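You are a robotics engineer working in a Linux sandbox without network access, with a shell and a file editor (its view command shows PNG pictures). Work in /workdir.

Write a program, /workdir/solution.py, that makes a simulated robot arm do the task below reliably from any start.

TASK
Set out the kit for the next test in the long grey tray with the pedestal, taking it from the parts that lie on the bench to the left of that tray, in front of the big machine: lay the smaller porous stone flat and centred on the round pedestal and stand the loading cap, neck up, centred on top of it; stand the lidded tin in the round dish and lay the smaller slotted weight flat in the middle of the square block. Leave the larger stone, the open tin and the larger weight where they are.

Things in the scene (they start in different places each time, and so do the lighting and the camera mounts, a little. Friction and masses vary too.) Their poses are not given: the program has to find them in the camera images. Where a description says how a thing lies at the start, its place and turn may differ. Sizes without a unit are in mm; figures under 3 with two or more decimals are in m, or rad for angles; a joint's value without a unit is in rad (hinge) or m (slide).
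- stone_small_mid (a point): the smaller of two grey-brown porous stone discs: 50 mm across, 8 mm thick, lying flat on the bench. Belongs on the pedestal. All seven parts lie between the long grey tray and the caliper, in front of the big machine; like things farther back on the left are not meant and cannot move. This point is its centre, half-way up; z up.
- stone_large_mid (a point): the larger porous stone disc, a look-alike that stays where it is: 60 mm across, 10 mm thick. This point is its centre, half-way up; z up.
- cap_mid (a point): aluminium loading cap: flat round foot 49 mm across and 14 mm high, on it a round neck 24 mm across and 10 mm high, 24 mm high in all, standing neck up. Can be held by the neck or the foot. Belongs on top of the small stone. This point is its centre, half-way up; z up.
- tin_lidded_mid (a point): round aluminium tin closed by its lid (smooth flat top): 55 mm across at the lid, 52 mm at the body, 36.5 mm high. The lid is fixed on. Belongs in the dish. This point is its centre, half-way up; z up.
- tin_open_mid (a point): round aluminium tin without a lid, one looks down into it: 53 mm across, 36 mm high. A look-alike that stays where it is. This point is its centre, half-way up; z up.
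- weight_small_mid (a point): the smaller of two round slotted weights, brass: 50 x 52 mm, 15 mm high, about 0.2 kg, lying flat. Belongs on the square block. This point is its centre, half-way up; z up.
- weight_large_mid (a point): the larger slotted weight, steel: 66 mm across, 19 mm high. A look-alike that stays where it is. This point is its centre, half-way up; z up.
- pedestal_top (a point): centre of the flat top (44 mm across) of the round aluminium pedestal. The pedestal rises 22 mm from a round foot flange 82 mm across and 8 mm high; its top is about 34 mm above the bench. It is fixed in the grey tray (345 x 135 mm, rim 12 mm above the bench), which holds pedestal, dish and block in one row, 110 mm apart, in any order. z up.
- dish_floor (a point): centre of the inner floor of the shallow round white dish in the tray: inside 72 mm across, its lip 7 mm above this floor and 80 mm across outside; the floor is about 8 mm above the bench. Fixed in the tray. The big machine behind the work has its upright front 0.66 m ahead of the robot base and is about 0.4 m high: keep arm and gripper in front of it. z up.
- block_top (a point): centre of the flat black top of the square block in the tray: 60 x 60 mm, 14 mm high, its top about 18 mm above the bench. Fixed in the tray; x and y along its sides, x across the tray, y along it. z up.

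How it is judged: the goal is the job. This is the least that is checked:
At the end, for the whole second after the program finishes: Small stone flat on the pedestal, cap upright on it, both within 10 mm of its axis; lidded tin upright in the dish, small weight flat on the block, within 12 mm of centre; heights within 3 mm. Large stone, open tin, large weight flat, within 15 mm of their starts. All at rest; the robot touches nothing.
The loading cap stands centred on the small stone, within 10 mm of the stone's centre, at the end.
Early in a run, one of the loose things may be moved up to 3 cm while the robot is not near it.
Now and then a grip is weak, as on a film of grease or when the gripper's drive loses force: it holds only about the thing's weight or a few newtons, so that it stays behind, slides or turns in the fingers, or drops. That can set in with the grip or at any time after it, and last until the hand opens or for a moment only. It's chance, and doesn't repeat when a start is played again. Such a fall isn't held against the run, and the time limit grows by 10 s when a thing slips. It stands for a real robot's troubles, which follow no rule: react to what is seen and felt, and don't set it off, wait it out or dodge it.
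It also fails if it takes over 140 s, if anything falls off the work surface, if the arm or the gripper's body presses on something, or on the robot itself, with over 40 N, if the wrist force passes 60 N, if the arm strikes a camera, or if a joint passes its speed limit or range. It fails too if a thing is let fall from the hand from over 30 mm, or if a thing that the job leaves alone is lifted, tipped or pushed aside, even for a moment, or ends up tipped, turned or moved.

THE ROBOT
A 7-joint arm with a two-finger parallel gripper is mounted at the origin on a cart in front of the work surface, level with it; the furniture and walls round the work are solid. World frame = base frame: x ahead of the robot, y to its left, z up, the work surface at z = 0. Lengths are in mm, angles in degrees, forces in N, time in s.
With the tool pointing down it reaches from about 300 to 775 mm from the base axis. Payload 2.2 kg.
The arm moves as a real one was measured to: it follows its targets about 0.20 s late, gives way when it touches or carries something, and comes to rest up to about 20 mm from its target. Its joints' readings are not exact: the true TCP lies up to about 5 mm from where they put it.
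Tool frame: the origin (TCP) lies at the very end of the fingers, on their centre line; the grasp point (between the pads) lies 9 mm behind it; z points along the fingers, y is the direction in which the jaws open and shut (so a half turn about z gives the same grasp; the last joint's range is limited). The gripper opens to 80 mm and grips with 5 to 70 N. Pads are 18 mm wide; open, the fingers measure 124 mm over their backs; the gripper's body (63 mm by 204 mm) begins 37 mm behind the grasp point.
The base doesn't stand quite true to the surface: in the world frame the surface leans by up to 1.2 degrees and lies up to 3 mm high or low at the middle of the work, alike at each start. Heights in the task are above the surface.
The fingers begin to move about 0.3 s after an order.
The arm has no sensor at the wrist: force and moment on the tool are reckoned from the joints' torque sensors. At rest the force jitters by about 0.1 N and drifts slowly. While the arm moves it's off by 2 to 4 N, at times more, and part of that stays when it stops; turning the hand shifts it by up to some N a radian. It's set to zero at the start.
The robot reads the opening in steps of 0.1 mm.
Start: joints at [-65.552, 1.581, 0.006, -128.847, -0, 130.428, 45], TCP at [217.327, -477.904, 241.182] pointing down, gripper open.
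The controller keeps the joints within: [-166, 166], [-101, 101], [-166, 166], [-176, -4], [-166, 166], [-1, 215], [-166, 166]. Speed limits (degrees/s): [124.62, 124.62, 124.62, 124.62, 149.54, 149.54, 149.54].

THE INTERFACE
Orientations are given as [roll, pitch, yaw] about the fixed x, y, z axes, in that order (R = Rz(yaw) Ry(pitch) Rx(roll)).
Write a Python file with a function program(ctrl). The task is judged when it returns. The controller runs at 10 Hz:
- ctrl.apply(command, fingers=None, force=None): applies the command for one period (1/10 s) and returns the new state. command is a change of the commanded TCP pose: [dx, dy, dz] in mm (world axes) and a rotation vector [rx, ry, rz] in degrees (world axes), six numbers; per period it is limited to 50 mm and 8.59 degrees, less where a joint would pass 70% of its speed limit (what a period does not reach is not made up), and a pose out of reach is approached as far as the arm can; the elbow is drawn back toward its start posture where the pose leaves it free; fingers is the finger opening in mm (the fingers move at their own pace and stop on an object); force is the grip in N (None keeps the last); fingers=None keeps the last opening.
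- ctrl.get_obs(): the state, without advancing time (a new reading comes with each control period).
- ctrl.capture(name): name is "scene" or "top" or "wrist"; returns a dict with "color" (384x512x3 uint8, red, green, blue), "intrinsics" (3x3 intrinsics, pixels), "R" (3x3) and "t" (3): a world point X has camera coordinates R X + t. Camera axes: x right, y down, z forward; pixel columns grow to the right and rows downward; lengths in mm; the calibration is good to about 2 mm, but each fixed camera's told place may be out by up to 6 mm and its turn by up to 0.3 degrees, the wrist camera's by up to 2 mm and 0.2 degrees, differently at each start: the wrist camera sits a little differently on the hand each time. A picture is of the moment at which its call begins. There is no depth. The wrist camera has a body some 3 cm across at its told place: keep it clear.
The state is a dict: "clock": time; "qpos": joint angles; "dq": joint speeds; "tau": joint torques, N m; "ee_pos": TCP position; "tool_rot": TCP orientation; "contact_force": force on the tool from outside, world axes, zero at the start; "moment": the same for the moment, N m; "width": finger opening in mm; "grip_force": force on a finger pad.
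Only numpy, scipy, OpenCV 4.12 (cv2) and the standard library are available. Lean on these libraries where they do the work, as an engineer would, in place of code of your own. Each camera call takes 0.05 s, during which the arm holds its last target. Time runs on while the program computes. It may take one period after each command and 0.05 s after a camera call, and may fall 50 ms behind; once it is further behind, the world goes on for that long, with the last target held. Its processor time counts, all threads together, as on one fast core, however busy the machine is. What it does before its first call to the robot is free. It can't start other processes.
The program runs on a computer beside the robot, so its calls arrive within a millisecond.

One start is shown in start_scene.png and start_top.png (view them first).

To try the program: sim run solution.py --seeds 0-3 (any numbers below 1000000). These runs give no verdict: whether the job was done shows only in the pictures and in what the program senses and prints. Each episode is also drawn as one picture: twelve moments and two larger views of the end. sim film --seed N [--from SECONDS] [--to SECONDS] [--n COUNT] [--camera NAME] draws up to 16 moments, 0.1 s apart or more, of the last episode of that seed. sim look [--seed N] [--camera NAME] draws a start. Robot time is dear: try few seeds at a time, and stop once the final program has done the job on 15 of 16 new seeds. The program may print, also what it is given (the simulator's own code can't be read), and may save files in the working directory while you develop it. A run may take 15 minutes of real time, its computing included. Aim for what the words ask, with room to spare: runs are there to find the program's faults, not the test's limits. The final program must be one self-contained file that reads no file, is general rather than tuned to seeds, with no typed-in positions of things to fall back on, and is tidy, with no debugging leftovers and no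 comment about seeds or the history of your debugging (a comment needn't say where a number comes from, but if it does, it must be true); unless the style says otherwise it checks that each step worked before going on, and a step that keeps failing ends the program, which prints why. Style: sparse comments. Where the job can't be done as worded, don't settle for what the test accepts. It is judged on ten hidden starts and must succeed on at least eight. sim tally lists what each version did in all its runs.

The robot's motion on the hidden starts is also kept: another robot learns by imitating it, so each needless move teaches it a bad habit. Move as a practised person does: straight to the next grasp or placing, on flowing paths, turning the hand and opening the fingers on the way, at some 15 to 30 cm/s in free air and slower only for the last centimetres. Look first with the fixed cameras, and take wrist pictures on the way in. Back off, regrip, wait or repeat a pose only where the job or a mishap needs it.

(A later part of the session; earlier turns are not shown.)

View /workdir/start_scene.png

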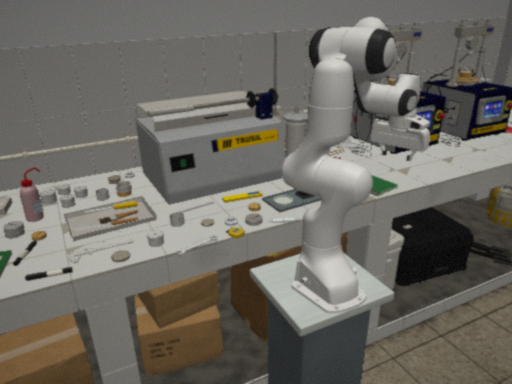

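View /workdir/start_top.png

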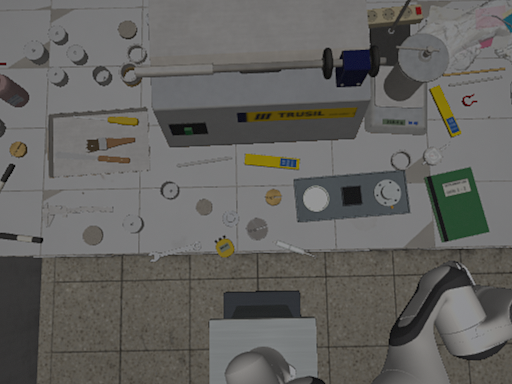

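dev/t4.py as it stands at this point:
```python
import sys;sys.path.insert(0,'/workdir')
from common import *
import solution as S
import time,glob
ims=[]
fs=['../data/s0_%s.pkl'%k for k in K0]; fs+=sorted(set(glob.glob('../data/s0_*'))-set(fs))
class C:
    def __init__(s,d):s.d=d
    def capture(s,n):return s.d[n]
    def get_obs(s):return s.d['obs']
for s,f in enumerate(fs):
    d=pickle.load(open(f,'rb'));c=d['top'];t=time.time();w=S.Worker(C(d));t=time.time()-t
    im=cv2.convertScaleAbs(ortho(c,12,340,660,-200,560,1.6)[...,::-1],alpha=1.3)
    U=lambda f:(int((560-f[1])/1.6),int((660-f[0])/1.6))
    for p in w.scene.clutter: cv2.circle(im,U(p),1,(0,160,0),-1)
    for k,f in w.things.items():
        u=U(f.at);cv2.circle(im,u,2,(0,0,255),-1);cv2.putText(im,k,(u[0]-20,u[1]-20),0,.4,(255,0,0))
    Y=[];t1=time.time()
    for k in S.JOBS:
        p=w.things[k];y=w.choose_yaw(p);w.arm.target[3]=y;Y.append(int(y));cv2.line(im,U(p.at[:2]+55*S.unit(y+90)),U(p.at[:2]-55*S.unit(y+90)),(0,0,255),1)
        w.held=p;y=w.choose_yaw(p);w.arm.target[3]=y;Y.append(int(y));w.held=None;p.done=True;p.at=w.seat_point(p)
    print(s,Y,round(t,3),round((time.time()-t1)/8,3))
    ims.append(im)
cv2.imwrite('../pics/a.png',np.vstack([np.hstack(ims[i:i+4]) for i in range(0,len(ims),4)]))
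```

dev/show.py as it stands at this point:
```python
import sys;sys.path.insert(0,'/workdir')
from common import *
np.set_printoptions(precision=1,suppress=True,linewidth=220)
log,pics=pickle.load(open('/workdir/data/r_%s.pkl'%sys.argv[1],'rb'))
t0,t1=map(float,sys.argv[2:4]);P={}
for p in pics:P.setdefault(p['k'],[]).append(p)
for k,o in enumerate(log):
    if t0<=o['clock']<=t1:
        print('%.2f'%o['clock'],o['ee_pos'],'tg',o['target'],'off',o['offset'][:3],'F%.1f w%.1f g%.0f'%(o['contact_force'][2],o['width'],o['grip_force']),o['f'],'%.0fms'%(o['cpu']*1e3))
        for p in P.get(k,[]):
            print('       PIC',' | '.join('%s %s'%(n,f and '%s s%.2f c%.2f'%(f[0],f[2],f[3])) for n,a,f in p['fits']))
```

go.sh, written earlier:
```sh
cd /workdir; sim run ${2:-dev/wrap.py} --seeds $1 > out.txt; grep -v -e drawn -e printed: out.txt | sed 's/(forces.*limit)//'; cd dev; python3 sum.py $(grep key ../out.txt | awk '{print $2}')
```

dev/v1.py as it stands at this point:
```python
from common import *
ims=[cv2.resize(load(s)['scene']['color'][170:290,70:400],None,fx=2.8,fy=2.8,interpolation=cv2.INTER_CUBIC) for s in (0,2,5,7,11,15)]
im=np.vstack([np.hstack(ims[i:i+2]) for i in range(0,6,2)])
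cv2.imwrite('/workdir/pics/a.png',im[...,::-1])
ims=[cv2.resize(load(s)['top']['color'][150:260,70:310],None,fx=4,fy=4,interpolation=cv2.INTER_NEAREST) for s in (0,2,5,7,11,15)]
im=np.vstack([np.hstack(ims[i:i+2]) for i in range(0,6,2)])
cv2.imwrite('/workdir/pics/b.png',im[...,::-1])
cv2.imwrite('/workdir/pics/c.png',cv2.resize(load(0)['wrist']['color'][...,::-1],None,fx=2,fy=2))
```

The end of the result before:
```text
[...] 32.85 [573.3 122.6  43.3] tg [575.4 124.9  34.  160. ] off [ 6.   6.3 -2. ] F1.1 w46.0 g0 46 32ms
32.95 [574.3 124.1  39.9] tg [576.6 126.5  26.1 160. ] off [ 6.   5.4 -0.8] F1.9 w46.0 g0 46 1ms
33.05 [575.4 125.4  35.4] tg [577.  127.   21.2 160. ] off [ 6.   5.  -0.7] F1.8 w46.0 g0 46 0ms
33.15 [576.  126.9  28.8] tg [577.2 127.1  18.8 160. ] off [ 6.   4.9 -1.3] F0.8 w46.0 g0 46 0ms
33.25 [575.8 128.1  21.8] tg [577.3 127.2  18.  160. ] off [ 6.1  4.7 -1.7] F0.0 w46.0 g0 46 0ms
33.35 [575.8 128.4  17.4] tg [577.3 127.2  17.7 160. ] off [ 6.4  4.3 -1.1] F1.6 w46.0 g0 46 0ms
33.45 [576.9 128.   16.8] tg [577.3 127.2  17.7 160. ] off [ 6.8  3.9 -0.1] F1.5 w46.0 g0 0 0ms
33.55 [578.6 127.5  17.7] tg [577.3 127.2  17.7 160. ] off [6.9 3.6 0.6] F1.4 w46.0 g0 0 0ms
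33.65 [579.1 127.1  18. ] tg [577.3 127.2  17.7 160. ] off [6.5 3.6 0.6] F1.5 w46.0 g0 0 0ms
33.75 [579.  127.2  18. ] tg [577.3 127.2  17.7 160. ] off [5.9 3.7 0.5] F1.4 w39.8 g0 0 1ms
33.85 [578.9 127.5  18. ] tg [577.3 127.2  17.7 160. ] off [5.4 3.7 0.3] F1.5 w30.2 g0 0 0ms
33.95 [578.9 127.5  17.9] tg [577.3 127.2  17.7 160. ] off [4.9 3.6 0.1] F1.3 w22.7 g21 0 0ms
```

```bash
cd /workdir/dev; export OMP_NUM_THREADS=1; python3 t4.py | awk '{print $1}' | tr '\n' ' '; bash go.sh 100
```

```bash
cd /workdir; cat > dev/ends.py <<'E'
import sys,glob,cv2,numpy as np
rows=[]
for s in sys.argv[1:]:
    f=max(glob.glob('/workdir/pics/film_*_%s.png'%s),key=lambda f:int(f.split('_')[1]))
    im=cv2.imread(f);rows.append(cv2.putText(im[675:].copy(),s,(100,20),0,.7,(0,0,255),2))
rows+=[rows[0]*0]*(len(rows)%2)
im=np.vstack([np.hstack(rows[i:i+2]) for i in range(0,len(rows),2)])
cv2.imwrite('/workdir/pics/c.png',im)
E
python3 dev/ends.py 101 102 103 100
```

View /workdir/pics/c.png

```text
0 1 2 3 4 5 6 7 8 9 10 11 12 13 14 15 16 17 18 19 20 21 22 23 24 25 26 27 28 29 30 31 seed 100: ran (39.27 s, 0.12 s of it while the program computed)
  peaks : {'wrist_N': 12.34, 'joint_speed': 0.33}
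    10.2 s, weight: in place, 1.8 mm from the centre of its seat
    17.2 s, tin: in place, 1.1 mm from the centre of its seat
    22.3 s, stone: the grip gave way, 653.5 mm from the centre of its seat
    23.7 s, stone: the grip gave way, 653.6 mm from the centre of its seat
    29.1 s, stone: in place, 2.8 mm from the centre of its seat
    36.7 s, cap: in place, 2.0 mm from the centre of its seat
    The kit is set out.
    key 493525
1 run
493525 bias 3.7 plane [-3.3  6.  16. ] maxcpu 38 machine gap 21
   5.6 grasp weight w48.6 yaw 145 [-0.2 -0.4  6.2] err [ 0.2 -0.2  0.6] F5   | 9.8 off [-0.7 -0.5  6.1] err [-0.3 -1.5  6.9] F7 yaw 145
   13.7 grasp tin w52.0 yaw 160 [-0.2 -0.2 20.4] err [ 0.6 -0.9  0.4] F3   | 16.8 off [-0.7 -0.4 20.4] err [ 0.8 -1.   7.5] F7 yaw 160
   21.8 grasp stone w48.9 yaw 155 [ 2.  -0.4  4.5] err [1.9 0.1 0.9] F8   | 21.9 off [ 2.  -0.4  4.5] err [ 1.9  0.3 -1.6] F0 yaw 155
   23.2 grasp stone w48.9 yaw 155 [ 1.4 -0.4  4.4] err [0.6 0.7 0.8] F3   | 23.3 off [ 1.4 -0.4  4.4] err [ 0.6  0.8 -1.8] F3 yaw 155
   24.6 grasp stone w49.0 yaw 155 [ 0.6 -0.4  3.8] err [-0.8 -0.8  0.2] F3   | 28.7 off [ 1.  -0.6  3. ] err [ 0.5 -1.3  6.4] F4 yaw 155
   32.9 grasp cap w23.1 yaw 165 [ 3.  -0.3 17. ] err [ 3.3  0.2 -0.7] F3   | 36.3 off [ 2.8 -0.5 17. ] err [ 0.2 -1.7  8.6] F6 yaw 155
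   pauses [(4.9, 7), (9.9, 3), (13.0, 7), (16.9, 3), (21.2, 6), (22.0, 3), (22.5, 7), (23.4, 11), (28.8, 3), (31.3, 2), (32.1, 8), (36.4, 3), (37.8, 1)]
   moved weight 12, stone 14, large stone 15, large weight 13, cap 12, tin 22, open tin 9
   support block 0.54/0.54, pedestal 0.68/0.44, dish 0.69/0.64, tin 0.68/0.59, large weight 0.70/0.56, cap 1.00/0.60, large stone 0.73/0.69, weight 0.97/0.90, stone 0.96/0.71
```

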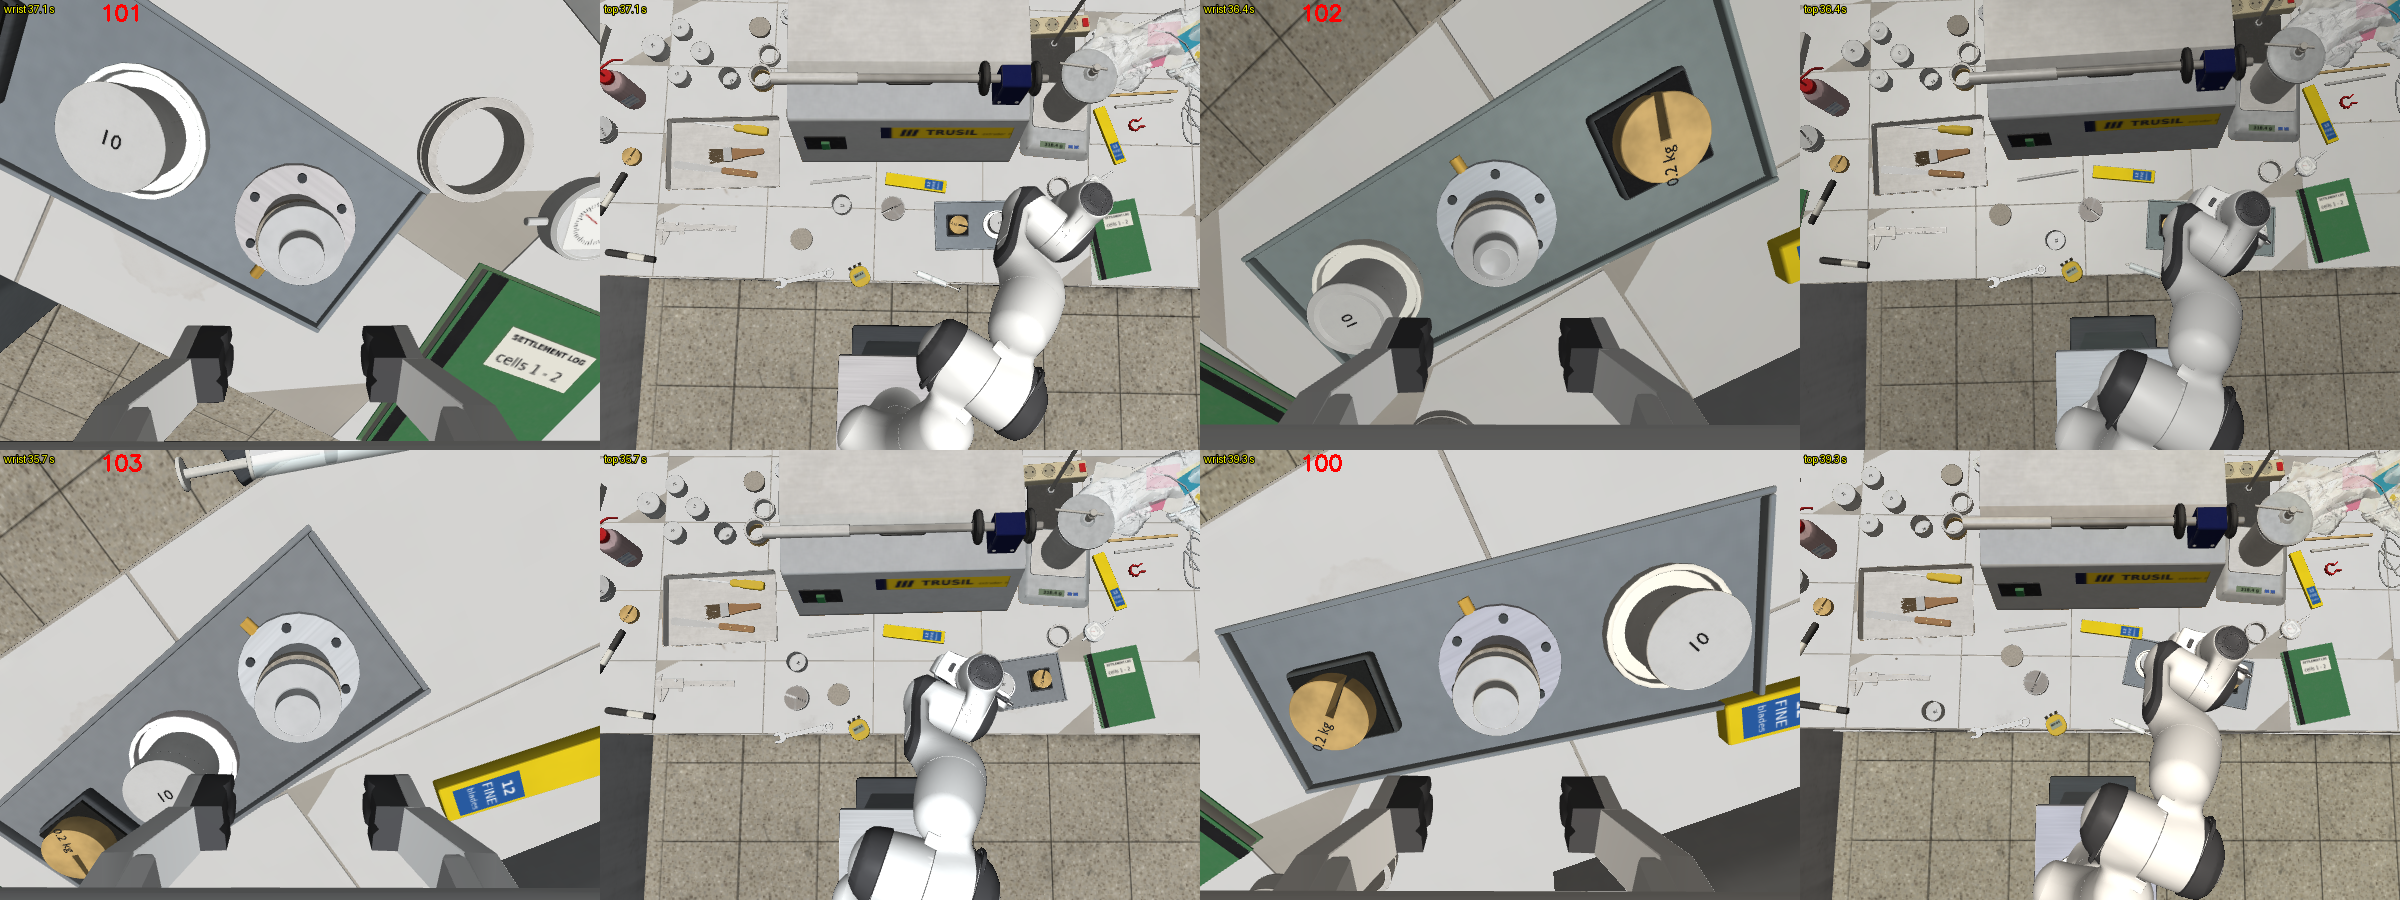

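```bash
cd /workdir/dev; export OMP_NUM_THREADS=1; python3 show.py 493525 21.4 25.2 | cut -c1-170 | grep -v PIC
```

```text
21.47 [560.8 393.5   9.2] tg [559.1 393.3   8.3 155. ] off [5.5 7.6 3.2] F-0.4 w65.8 g0 0 0ms
21.57 [561.  393.5   9.2] tg [559.1 393.3   8.3 155. ] off [5.5 7.6 3.2] F-0.5 w56.3 g0 0 0ms
21.67 [561.  393.4   9.1] tg [559.1 393.3   8.3 155. ] off [5.5 7.6 3.2] F-0.2 w48.9 g22 0 0ms
21.77 [561.  393.4   9.1] tg [559.1 393.3   8.3 155. ] off [5.5 7.6 3.2] F0.2 w48.9 g22 0 0ms
21.92 [561.  393.5   9.2] tg [559.1 393.1  10.8 155. ] off [4.8 7.6 2.9] F-0.0 w49.4 g8 None 21ms
22.02 [561.  393.5   9.1] tg [559.1 393.3   8.3 155. ] off [4.2 7.5 2.7] F-0.1 w49.4 g7 72 0ms
22.12 [560.8 393.7   9.2] tg [559.1 393.3   8.3 155. ] off [3.6 7.4 2.6] F0.3 w49.4 g7 72 0ms
22.22 [560.8 393.8   9.1] tg [559.1 393.3   8.3 155. ] off [3.1 7.2 2.5] F0.1 w49.4 g7 72 0ms
22.32 [560.6 394.    9.1] tg [559.1 393.3   8.3 155. ] off [2.5 7.  2.4] F-0.0 w55.5 g0 72 0ms
22.47 [560.3 394.4   9.1] tg [560.4 393.3   8.3 155. ] off [2.  6.8 2.2] F-0.1 w69.4 g0 None 13ms
22.57 [560.2 394.5   9.1] tg [560.4 393.3   8.3 155. ] off [1.7 6.4 1.9] F0.0 w71.7 g0 0 0ms
22.67 [560.6 394.    9.1] tg [560.4 393.3   8.3 155. ] off [1.6 6.  1.7] F0.4 w71.9 g0 0 0ms
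22.77 [560.9 393.6   9.1] tg [560.4 393.3   8.3 155. ] off [1.4 5.8 1.4] F1.1 w72.0 g0 0 0ms
22.87 [561.  393.5   9.1] tg [560.4 393.3   8.3 155. ] off [1.1 5.6 1.1] F1.4 w65.8 g0 0 0ms
22.97 [561.  393.7   9.1] tg [560.4 393.3   8.3 155. ] off [0.9 5.6 0.8] F1.6 w56.3 g0 0 0ms
23.07 [560.9 393.9   9.1] tg [560.4 393.3   8.3 155. ] off [0.7 5.4 0.5] F2.0 w48.9 g22 0 1ms
23.17 [560.9 393.9   9.1] tg [560.4 393.3   8.3 155. ] off [0.5 5.2 0.3] F2.7 w48.9 g22 0 0ms
23.32 [561.  393.9   9. ] tg [560.3 393.1  10.8 155. ] off [ 0.3  5.  -0. ] F2.9 w49.1 g15 None 15ms
23.42 [560.9 394.    9. ] tg [560.4 393.3   8.3 155. ] off [ 0.1  4.8 -0.1] F2.8 w49.1 g15 72 0ms
23.52 [561.  393.9   9. ] tg [560.4 393.3   8.3 155. ] off [-0.1  4.5 -0.2] F2.9 w49.1 g15 72 0ms
23.62 [561.  393.9   8.8] tg [560.4 393.3   8.3 155. ] off [-0.3  4.3 -0.2] F3.0 w49.1 g15 72 0ms
23.72 [560.7 393.6   8.3] tg [560.4 393.3   8.3 155. ] off [-0.5  4.1 -0.3] F1.5 w55.3 g0 72 2ms
23.87 [560.2 391.4   8.5] tg [560.3 393.4   8.3 155. ] off [-0.6  3.9 -0.2] F0.6 w69.2 g0 None 15ms
23.97 [559.9 391.7   8.4] tg [560.3 393.4   8.3 155. ] off [-0.6  4.6 -0.3] F0.6 w71.7 g0 0 0ms
24.07 [559.4 392.6   8.4] tg [560.3 393.4   8.3 155. ] off [-0.4  5.1 -0.3] F0.3 w71.9 g0 0 0ms
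24.17 [558.9 393.4   8.5] tg [560.3 393.4   8.3 155. ] off [-0.1  5.4 -0.4] F0.2 w72.0 g0 0 0ms
24.27 [558.8 393.6   8.5] tg [560.3 393.4   8.3 155. ] off [ 0.3  5.3 -0.4] F0.3 w65.8 g0 0 0ms
24.37 [559.1 393.1   8.5] tg [560.3 393.4   8.3 155. ] off [ 0.9  5.3 -0.5] F0.1 w56.3 g0 0 0ms
24.47 [559.5 392.7   8.5] tg [560.3 393.4   8.3 155. ] off [ 1.3  5.4 -0.6] F-0.5 w49.0 g22 0 0ms
24.57 [559.5 392.6   8.5] tg [560.3 393.4   8.3 155. ] off [ 1.5  5.6 -0.7] F-0.3 w49.0 g22 0 0ms
24.72 [559.5 392.6   8.5] tg [560.3 393.3  10.8 155. ] off [ 1.8  5.9 -0.8] F-0.0 w49.0 g22 None 16ms
24.82 [559.4 392.7   8.5] tg [560.3 392.8  15.5 155. ] off [ 2.1  6.1 -0.7] F0.1 w49.0 g22 None 1ms
24.92 [559.6 392.8   8.7] tg [560.1 390.9  23.7 155. ] off [ 2.4  6.3 -0.1] F-0.6 w49.0 g22 None 0ms
25.02 [560.8 393.   11.1] tg [559.8 386.   34.6 155. ] off [2.6 6.3 1.5] F-1.6 w49.0 g22 None 0ms
25.12 [564.4 393.4  18.9] tg [559.1 376.4  46.1 155. ] off [2.4 5.7 4.2] F-1.0 w49.0 g22 None 0ms
```

```bash
cd /workdir; md5sum solution.py; sim run solution.py --seeds 104-107 | tee final2.txt | grep -v -e drawn -e printed: | sed 's/(forces.*limit)//'; python3 dev/ends.py 104 105 106 107
```

View /workdir/pics/c.png

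```text
9b1d0dc1e920277c1a1c5603b3fbd572  solution.py
seed 104: ran (36.13 s, 0.12 s of it while the program computed)
  peaks : {'wrist_N': 9.78, 'joint_speed': 0.6}
    4.9 s, weight: the grip gave way, 157.3 mm from the centre of its seat
    8.6 s, weight: in place, 1.2 mm from the centre of its seat
    16.4 s, tin: in place, 1.3 mm from the centre of its seat
    24.5 s, stone: in place, 1.9 mm from the centre of its seat
    33.7 s, cap: in place, 1.8 mm from the centre of its seat
    The kit is set out.
seed 105: ran (36.58 s, 0.12 s of it while the program computed)
  peaks : {'wrist_N': 9.71, 'joint_speed': 0.42}
    7.3 s, weight: in place, 0.5 mm from the centre of its seat
    15.3 s, tin: in place, 2.4 mm from the centre of its seat
    23.8 s, stone: in place, 1.7 mm from the centre of its seat
    34.1 s, cap: in place, 2.4 mm from the centre of its seat
    The kit is set out.
seed 106: ran (36.88 s, 0.12 s of it while the program computed)
  peaks : {'wrist_N': 13.77, 'joint_speed': 0.53}
    10.0 s, weight: in place, 2.3 mm from the centre of its seat
    17.7 s, tin: in place, 2.6 mm from the centre of its seat
    28.0 s, stone: in place, 2.1 mm from the centre of its seat
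    34.4 s, cap: in place, 2.3 mm from the centre of its seat
    The kit is set out.
seed 107: ran (35.71 s, 0.11 s of it while the program computed)
  peaks : {'wrist_N': 8.99, 'joint_speed': 0.33}
    9.8 s, weight: in place, 1.4 mm from the centre of its seat
    19.3 s, tin: in place, 1.3 mm from the centre of its seat
    26.2 s, stone: in place, 1.7 mm from the centre of its seat
    33.3 s, cap: in place, 1.8 mm from the centre of its seat
    The kit is set out.
4 run
```

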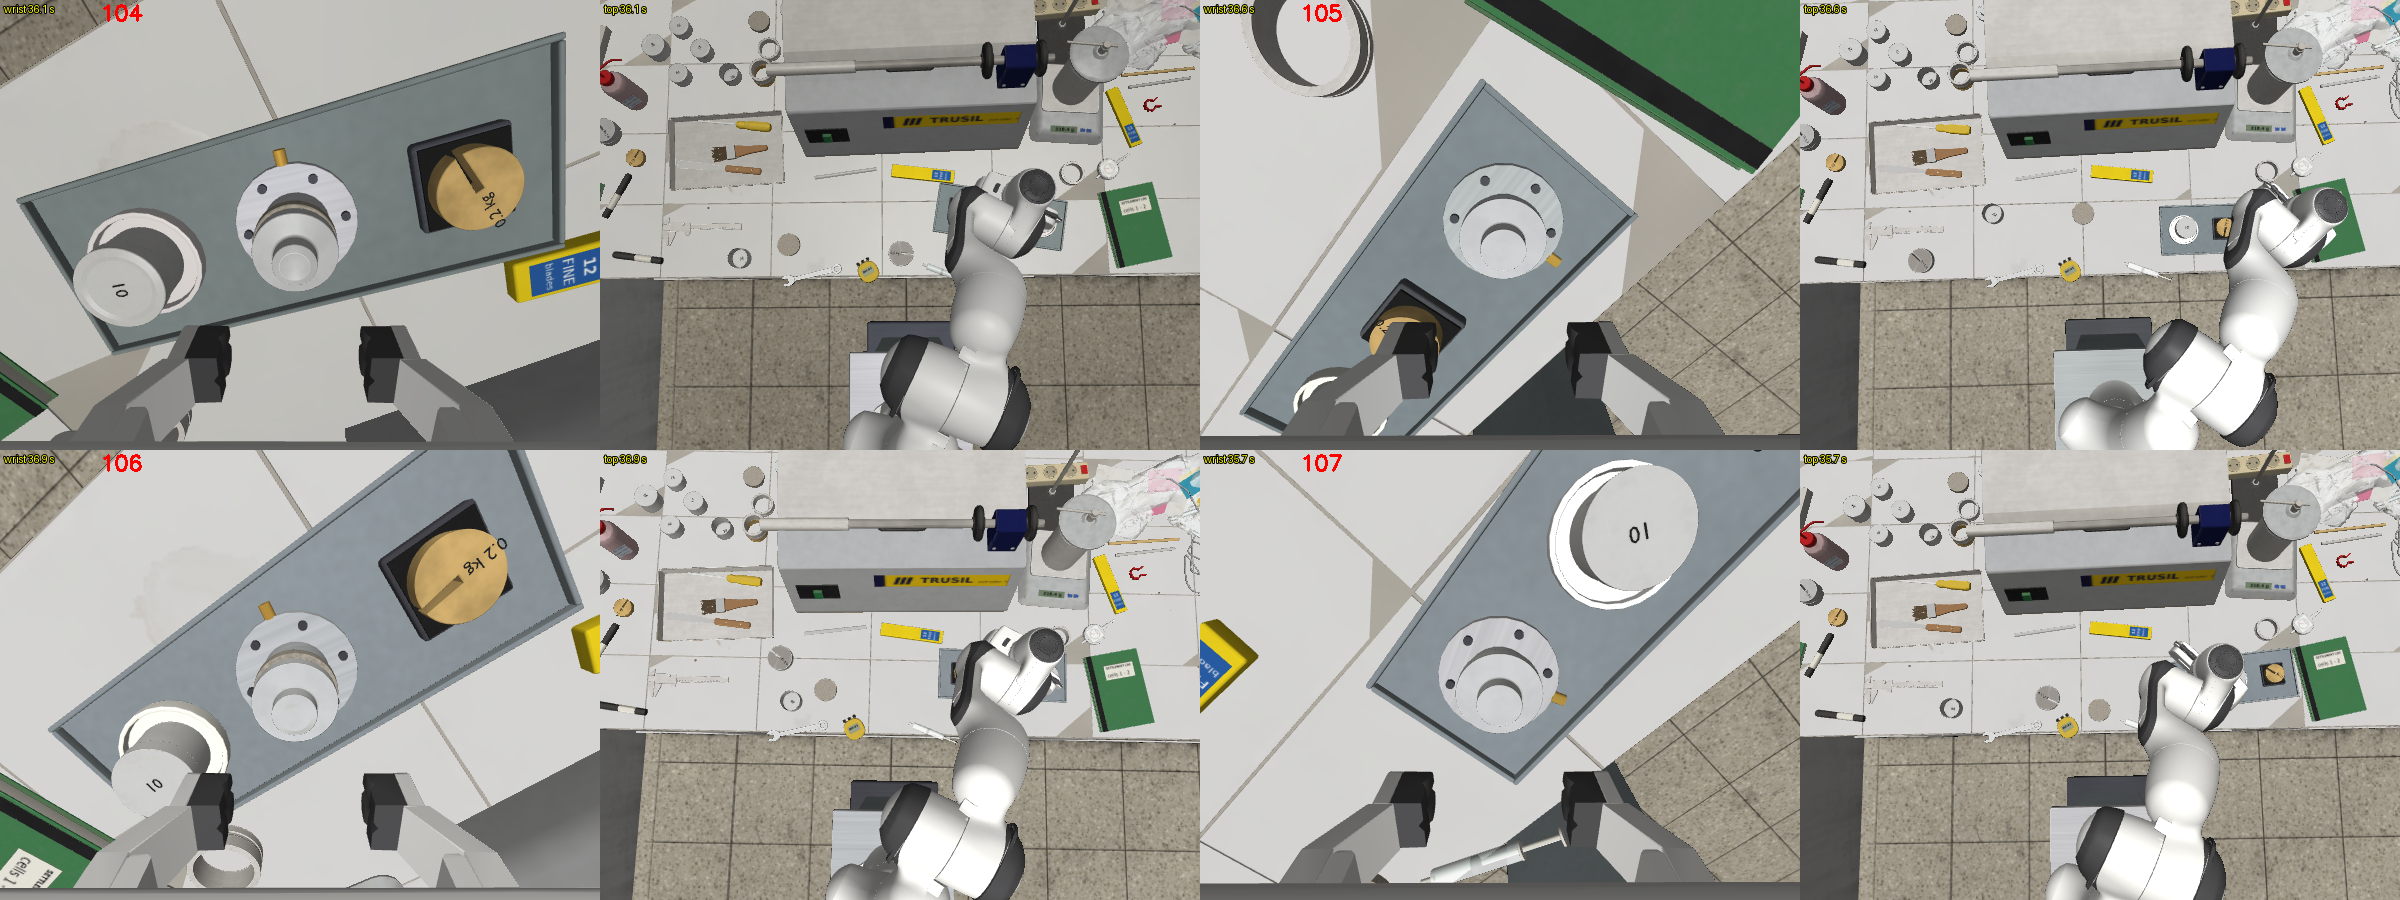

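```bash
cd /workdir; sim run solution.py --seeds 108-111 | tee final3.txt | grep -v -e drawn -e printed: | sed 's/(forces.*limit)//'; python3 dev/ends.py 108 109 110 111
```

View /workdir/pics/c.png

```text
seed 108: ran (34.37 s, 0.12 s of it while the program computed)
  peaks : {'wrist_N': 11.83, 'joint_speed': 0.3}
    8.0 s, weight: in place, 0.4 mm from the centre of its seat
    17.1 s, tin: in place, 0.4 mm from the centre of its seat
    25.3 s, stone: in place, 1.4 mm from the centre of its seat
    32.0 s, cap: in place, 1.4 mm from the centre of its seat
    The kit is set out.
seed 109: ran (34.18 s, 0.12 s of it while the program computed)
  peaks : {'wrist_N': 11.11, 'joint_speed': 0.35}
    7.8 s, weight: in place, 0.7 mm from the centre of its seat
    15.5 s, tin: in place, 1.8 mm from the centre of its seat
    24.4 s, stone: in place, 1.7 mm from the centre of its seat
    31.8 s, cap: in place, 0.8 mm from the centre of its seat
    The kit is set out.
seed 110: ran (35.83 s, 0.13 s of it while the program computed)
  peaks : {'wrist_N': 16.53, 'joint_speed': 0.4}
    8.6 s, weight: in place, 2.1 mm from the centre of its seat
    16.8 s, tin: in place, 1.6 mm from the centre of its seat
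    27.0 s, stone: in place, 2.3 mm from the centre of its seat
    33.4 s, cap: in place, 1.0 mm from the centre of its seat
    The kit is set out.
seed 111: ran (38.08 s, 0.12 s of it while the program computed)
  peaks : {'wrist_N': 14.6, 'joint_speed': 0.38}
    9.6 s, weight: in place, 0.9 mm from the centre of its seat
    17.9 s, tin: in place, 0.2 mm from the centre of its seat
    27.9 s, stone: in place, 1.3 mm from the centre of its seat
    35.6 s, cap: in place, 0.6 mm from the centre of its seat
    The kit is set out.
4 run
```

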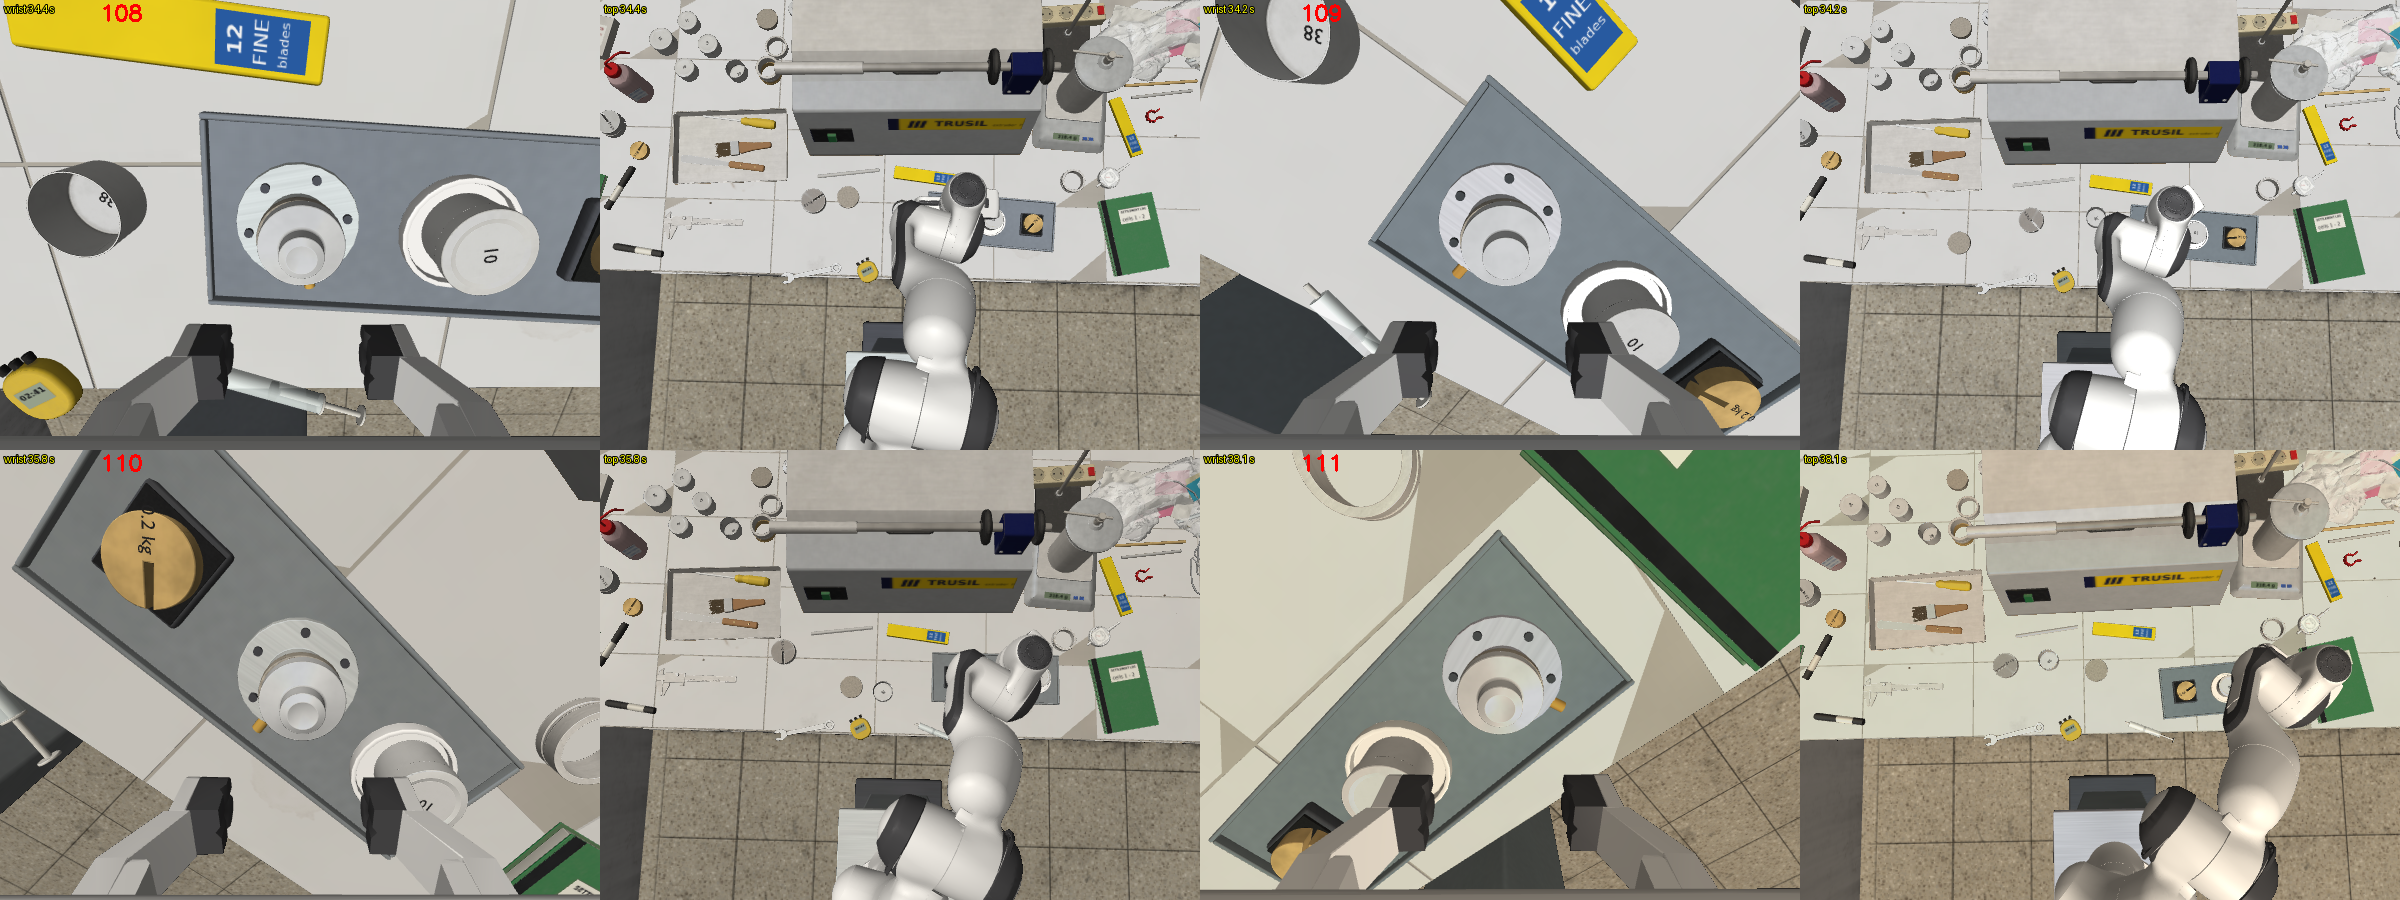

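```bash
cd /workdir; sim run solution.py --seeds 112-115 | tee final4.txt | grep -v -e drawn -e printed: | sed 's/(forces.*limit)//'; python3 dev/ends.py 112 113 114 115
```

View /workdir/pics/c.png

```text
seed 112: ran (37.48 s, 0.13 s of it while the program computed)
  peaks : {'wrist_N': 16.17, 'joint_speed': 0.31}
    10.2 s, weight: in place, 1.5 mm from the centre of its seat
    17.0 s, tin: in place, 3.1 mm from the centre of its seat
    26.0 s, stone: in place, 3.0 mm from the centre of its seat
    35.0 s, cap: in place, 1.9 mm from the centre of its seat
    The kit is set out.
seed 113: ran (37.98 s, 0.12 s of it while the program computed)
  peaks : {'wrist_N': 11.01, 'joint_speed': 0.36}
    10.0 s, weight: in place, 2.3 mm from the centre of its seat
    18.9 s, tin: in place, 1.7 mm from the centre of its seat
    27.4 s, stone: in place, 3.3 mm from the centre of its seat
    35.5 s, cap: in place, 2.5 mm from the centre of its seat
    The kit is set out.
seed 114: ran (37.33 s, 0.12 s of it while the program computed)
  peaks : {'wrist_N': 8.42, 'joint_speed': 0.35}
    10.5 s, weight: in place, 0.9 mm from the centre of its seat
    19.2 s, tin: in place, 1.9 mm from the centre of its seat
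    28.4 s, stone: in place, 1.4 mm from the centre of its seat
    34.9 s, cap: in place, 0.9 mm from the centre of its seat
    The kit is set out.
seed 115: ran (37.16 s, 0.11 s of it while the program computed)
  peaks : {'wrist_N': 11.78, 'joint_speed': 0.29}
    6.8 s, weight: in place, 1.7 mm from the centre of its seat
    10.9 s, tin: the grip gave way, 358.5 mm from the centre of its seat
    15.3 s, tin: in place, 1.4 mm from the centre of its seat
    20.5 s, stone: the grip gave way, 710.3 mm from the centre of its seat
    26.0 s, stone: in place, 0.7 mm from the centre of its seat
    34.7 s, cap: in place, 1.4 mm from the centre of its seat
    The kit is set out.
4 run
```

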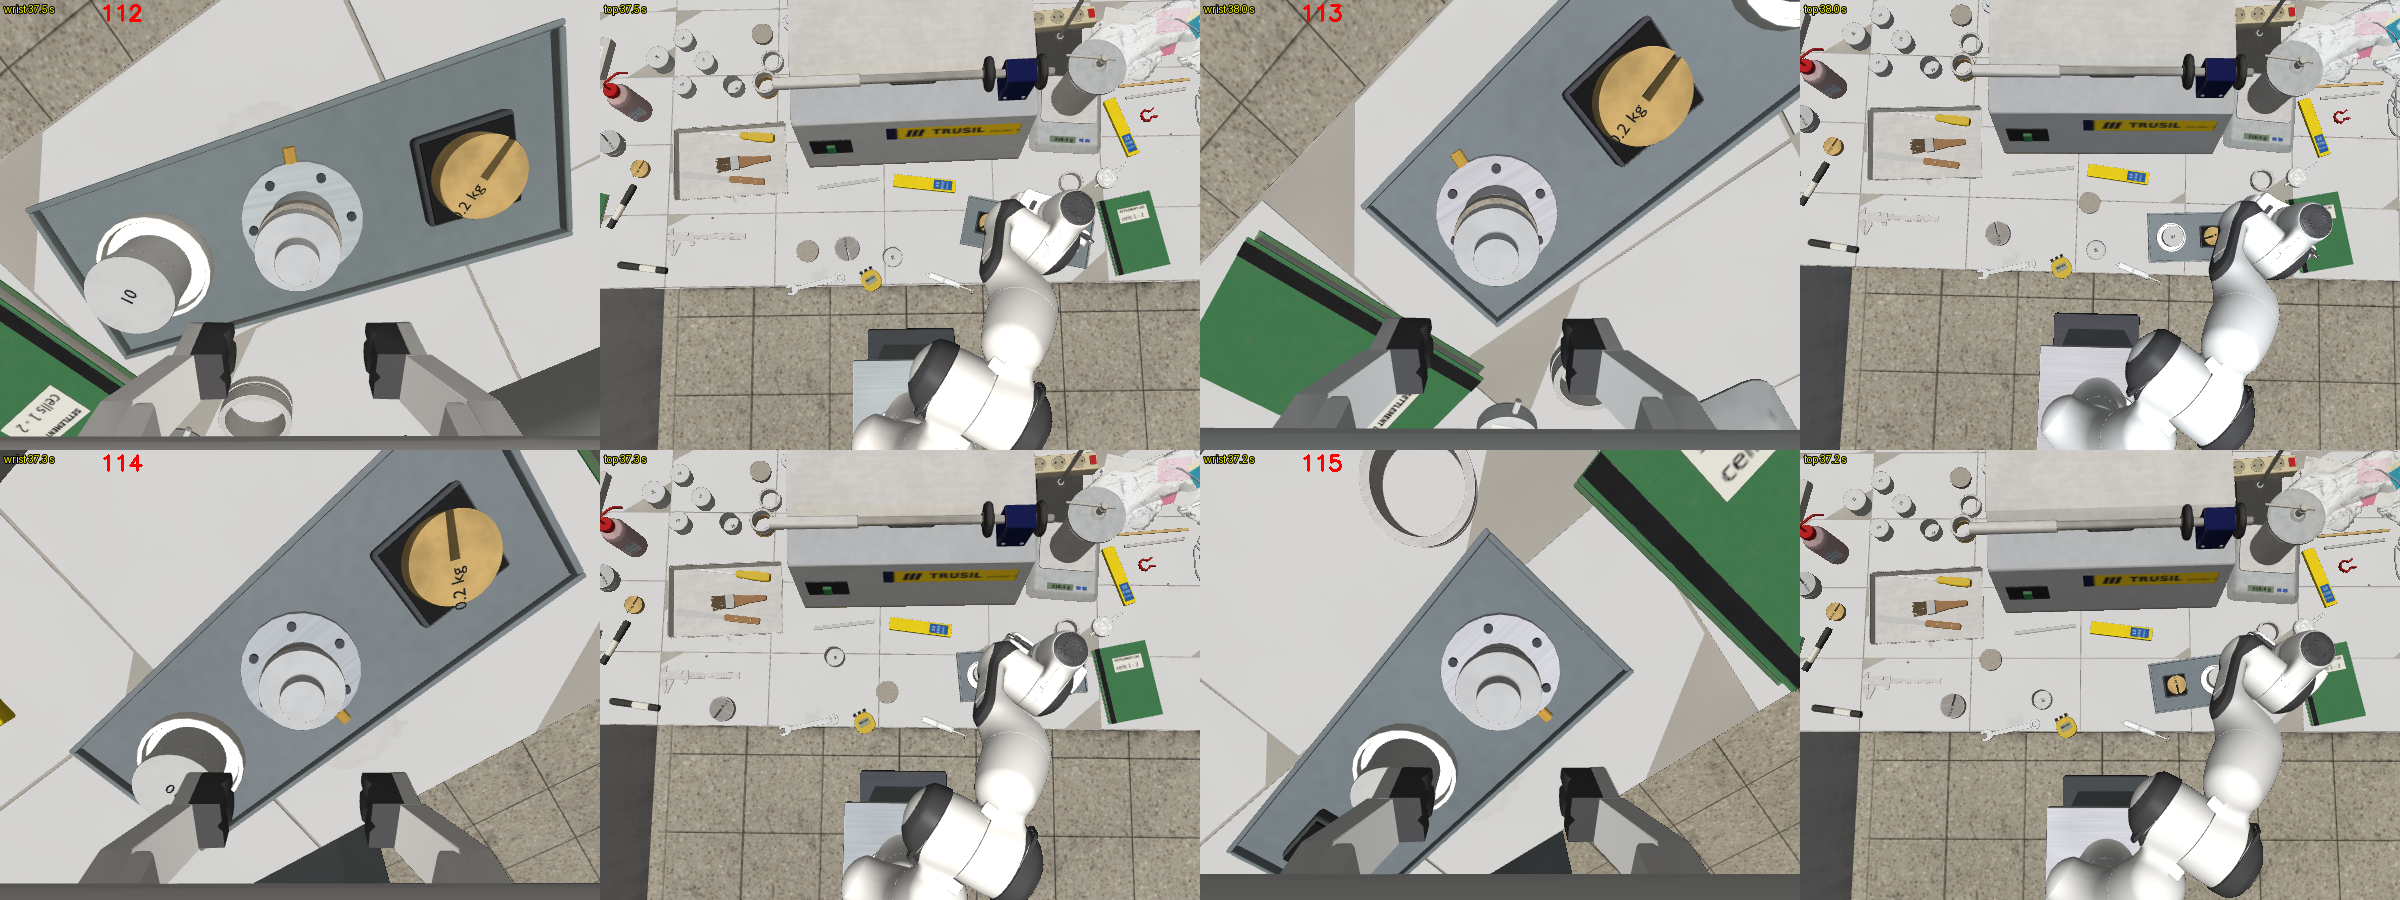

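```bash
cd /workdir; sim run solution.py --seeds 116-119 | tee final5.txt | grep -v -e drawn -e printed: | sed 's/(forces.*limit)//'; python3 dev/ends.py 116 117 118 119; sim tally; md5sum solution.py
```

View /workdir/pics/c.png

```text
seed 116: ran (37.37 s, 0.12 s of it while the program computed)
  peaks : {'wrist_N': 13.2, 'joint_speed': 0.58}
    9.6 s, weight: in place, 1.2 mm from the centre of its seat
    19.2 s, tin: in place, 2.3 mm from the centre of its seat
    26.9 s, stone: in place, 0.2 mm from the centre of its seat
    34.9 s, cap: in place, 0.7 mm from the centre of its seat
    The kit is set out.
seed 117: ran (34.33 s, 0.12 s of it while the program computed)
  peaks : {'wrist_N': 12.52, 'joint_speed': 0.35}
    9.9 s, weight: in place, 2.6 mm from the centre of its seat
    16.7 s, tin: in place, 2.5 mm from the centre of its seat
    24.3 s, stone: in place, 1.9 mm from the centre of its seat
    31.9 s, cap: in place, 2.4 mm from the centre of its seat
    The kit is set out.
seed 118: ran (33.52 s, 0.12 s of it while the program computed)
  peaks : {'wrist_N': 8.87, 'joint_speed': 0.33}
    8.6 s, weight: in place, 0.8 mm from the centre of its seat
    15.4 s, tin: in place, 0.5 mm from the centre of its seat
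    23.9 s, stone: in place, 1.3 mm from the centre of its seat
    31.1 s, cap: in place, 0.5 mm from the centre of its seat
    The kit is set out.
seed 119: ran (36.38 s, 0.12 s of it while the program computed)
  peaks : {'wrist_N': 10.43, 'joint_speed': 0.37}
    10.9 s, weight: in place, 1.1 mm from the centre of its seat
    18.1 s, tin: in place, 0.9 mm from the centre of its seat
    27.3 s, stone: in place, 1.5 mm from the centre of its seat
    34.0 s, cap: in place, 0.7 mm from the centre of its seat
    The kit is set out.
4 run
version 1, dev/p0.py: 8 runs, on seeds 0-7; peak wrist force 0 N, highest fall 0 mm, largest shift of a thing to be left alone 0 mm
version 2, dev/p0.py: 32 runs, on seeds 0-31; peak wrist force 0 N, highest fall 0 mm, largest shift of a thing to be left alone 0 mm
version 3, dev/p1.py: 1 runs, on seeds 0; peak wrist force 12 N, highest fall 0 mm, largest shift of a thing to be left alone 0 mm
version 4, dev/wrap.py: 14 runs, on seeds 0-8,100; peak wrist force 20 N, highest fall 0 mm, largest shift of a thing to be left alone 0 mm
version 5, dev/drop.py: 3 runs, on seeds 9-11; peak wrist force 11 N, highest fall 48 mm, largest shift of a thing to be left alone 0 mm
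version 6, solution.py: 4 runs, on seeds 100-103; peak wrist force 17 N, highest fall 0 mm, largest shift of a thing to be left alone 0 mm
version 7, solution.py as it stands: 16 runs, on seeds 104-119; peak wrist force 16 N, highest fall 0 mm, largest shift of a thing to be left alone 0 mm
9b1d0dc1e920277c1a1c5603b3fbd572  solution.py
```

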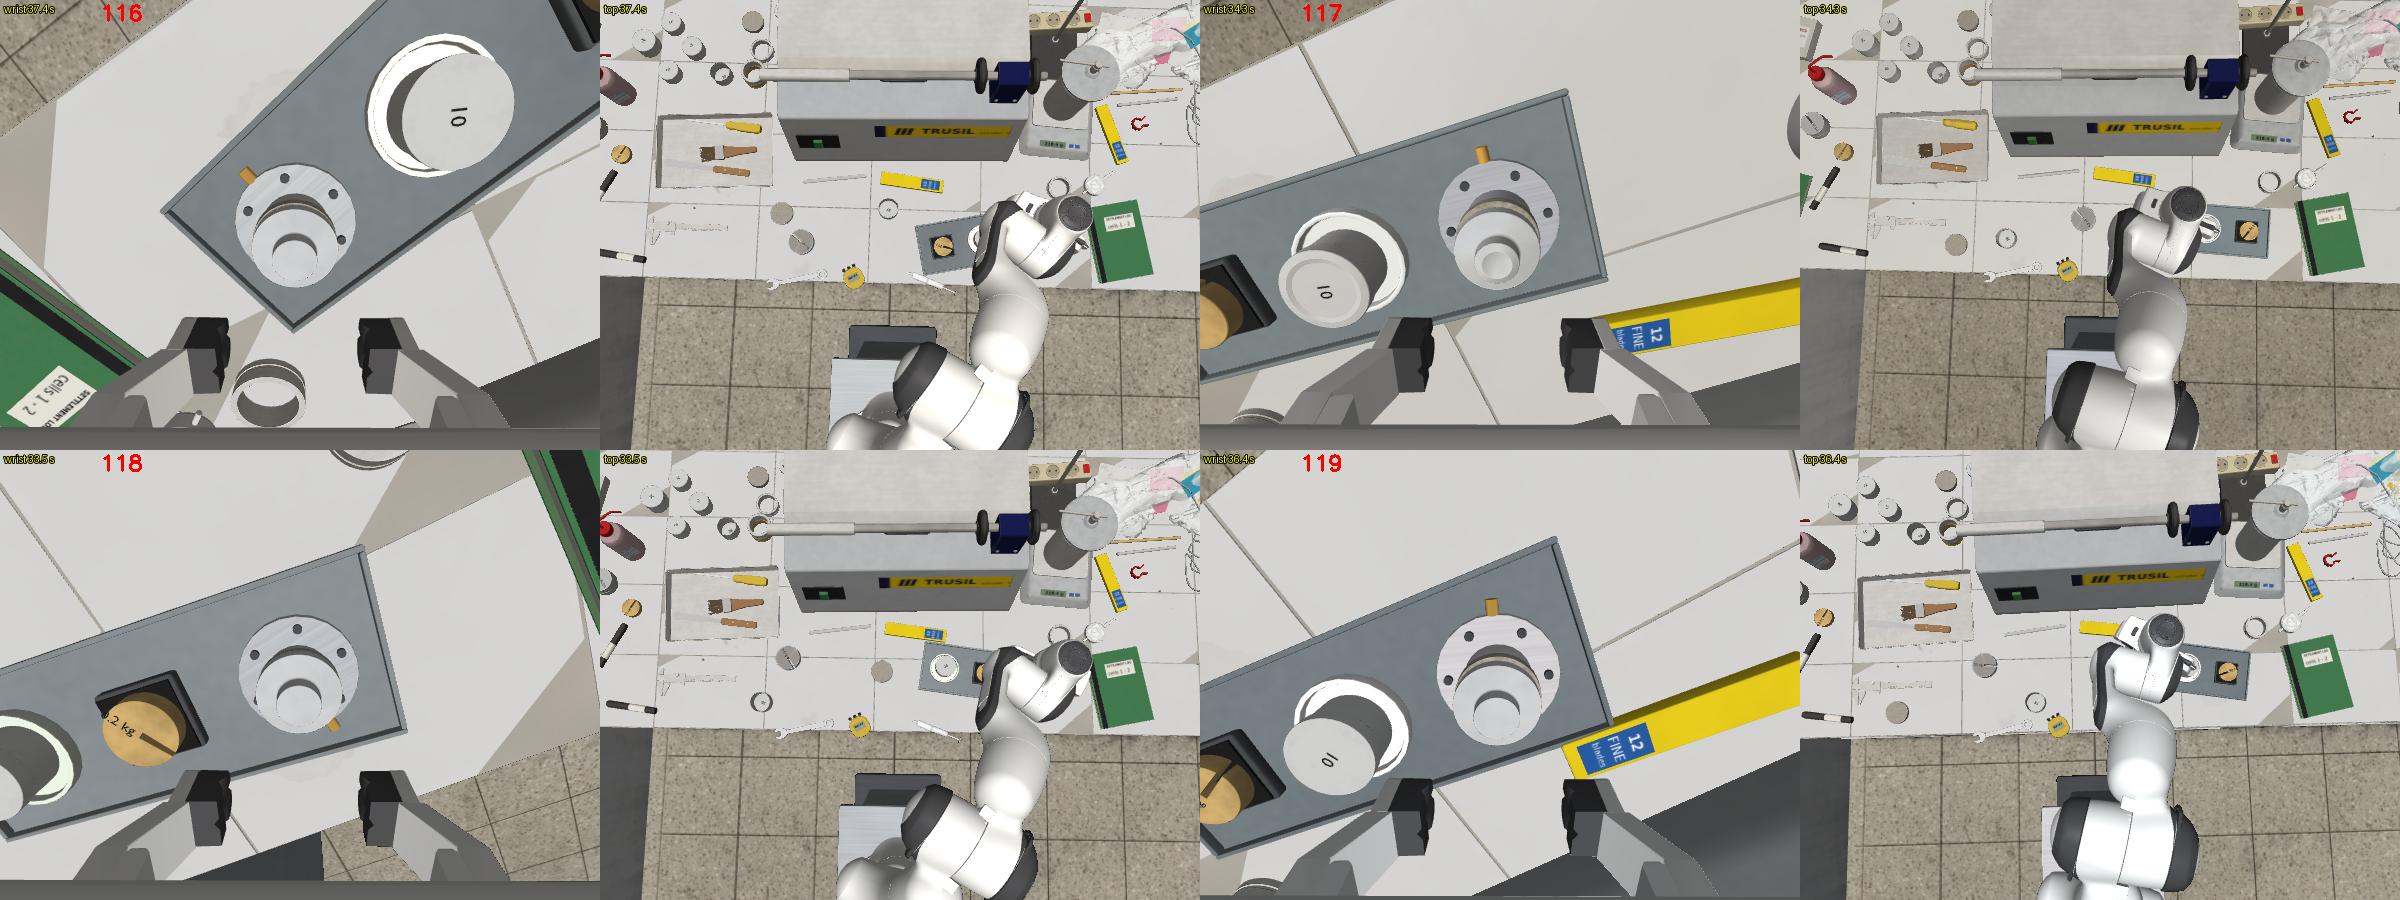

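```bash
cd /workdir; grep -n -i -E 'seed|debug|open\(|pickle|imwrite|TODO|print\(' solution.py; grep -n '#' solution.py | grep -v -- '-----'; wc -l solution.py; cat final[2-5].txt | grep -o 'in place, [0-9.]*' | awk '{print $3}' | sort -n | sed -n '1p;$p'; cat final[2-5].txt | grep -c 'gave way'; cat final[2-5].txt | grep -o 'ran ([0-9.]*' | sort | sed -n '1p;$p'
```

```text
954:            print(f"{self.arm.clock:.1f} s, {part.name}: {state}, "
973:        print("The kit is set out.")
975:        print(f"Stopped: {why}.")
15:# A rim shows on its NEAR or FAR side or ALL round. Going outward across it the picture gets
16:# brighter (sign +1), darker (-1) or either (0). One that is not `sure` can fade into its background.
19:# Heights are from the underside of a part or the seating face of a fixture. Warmth is log(red / blue).
43:BENCH_PLANE = np.array([-3.3, 0.006, 0.016])  # calibration of base to bench: height at (500, 0), slopes in x and y
44:CRISP = ("weight", "stone", "large weight", "large stone", "dish", "pedestal")  # sharp enough to range by
46:# A part is gripped where it is `width` across, with the fingertips `grip_height` above its
47:# underside. The stack comes last, so that nothing is carried over it.
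330:    # From above, aluminium is as bright as the bench: only rims, neck and lettering show.
348:        self.level = 0 if name in JOBS else SEAT_LEVEL.get(name, 0)  # above the bench; None if astray
445:        # Errors of the joints and the camera's mount cancel best for things right under the hand.
618:JOINT_LAG = np.array([-0.052, 0.034, -0.06, 0.043, 0.016, 0.125, -0.008])  # beyond the arm's common lag
721:        self.held, self.grasp = None, np.zeros(3)  # the held part, and its origin in the tool frame
722:        self.touch_bias = 3.0  # how much higher the bench feels than it looks
762:        return cost + 2e4 * (unit(YAWS) @ part.tilt) ** 2  # a tilted part is taken across its level diameter
845:        margin = MACHINE_MARGIN / 2  # enough once the wrist camera has seen the part
865:        by_touch = part.name == "stone" and part.level in (0, TRAY_FLOOR)  # too thin to take by sight alone
977 solution.py
0.2
3.3
3
ran (33.52
ran (38.08
```

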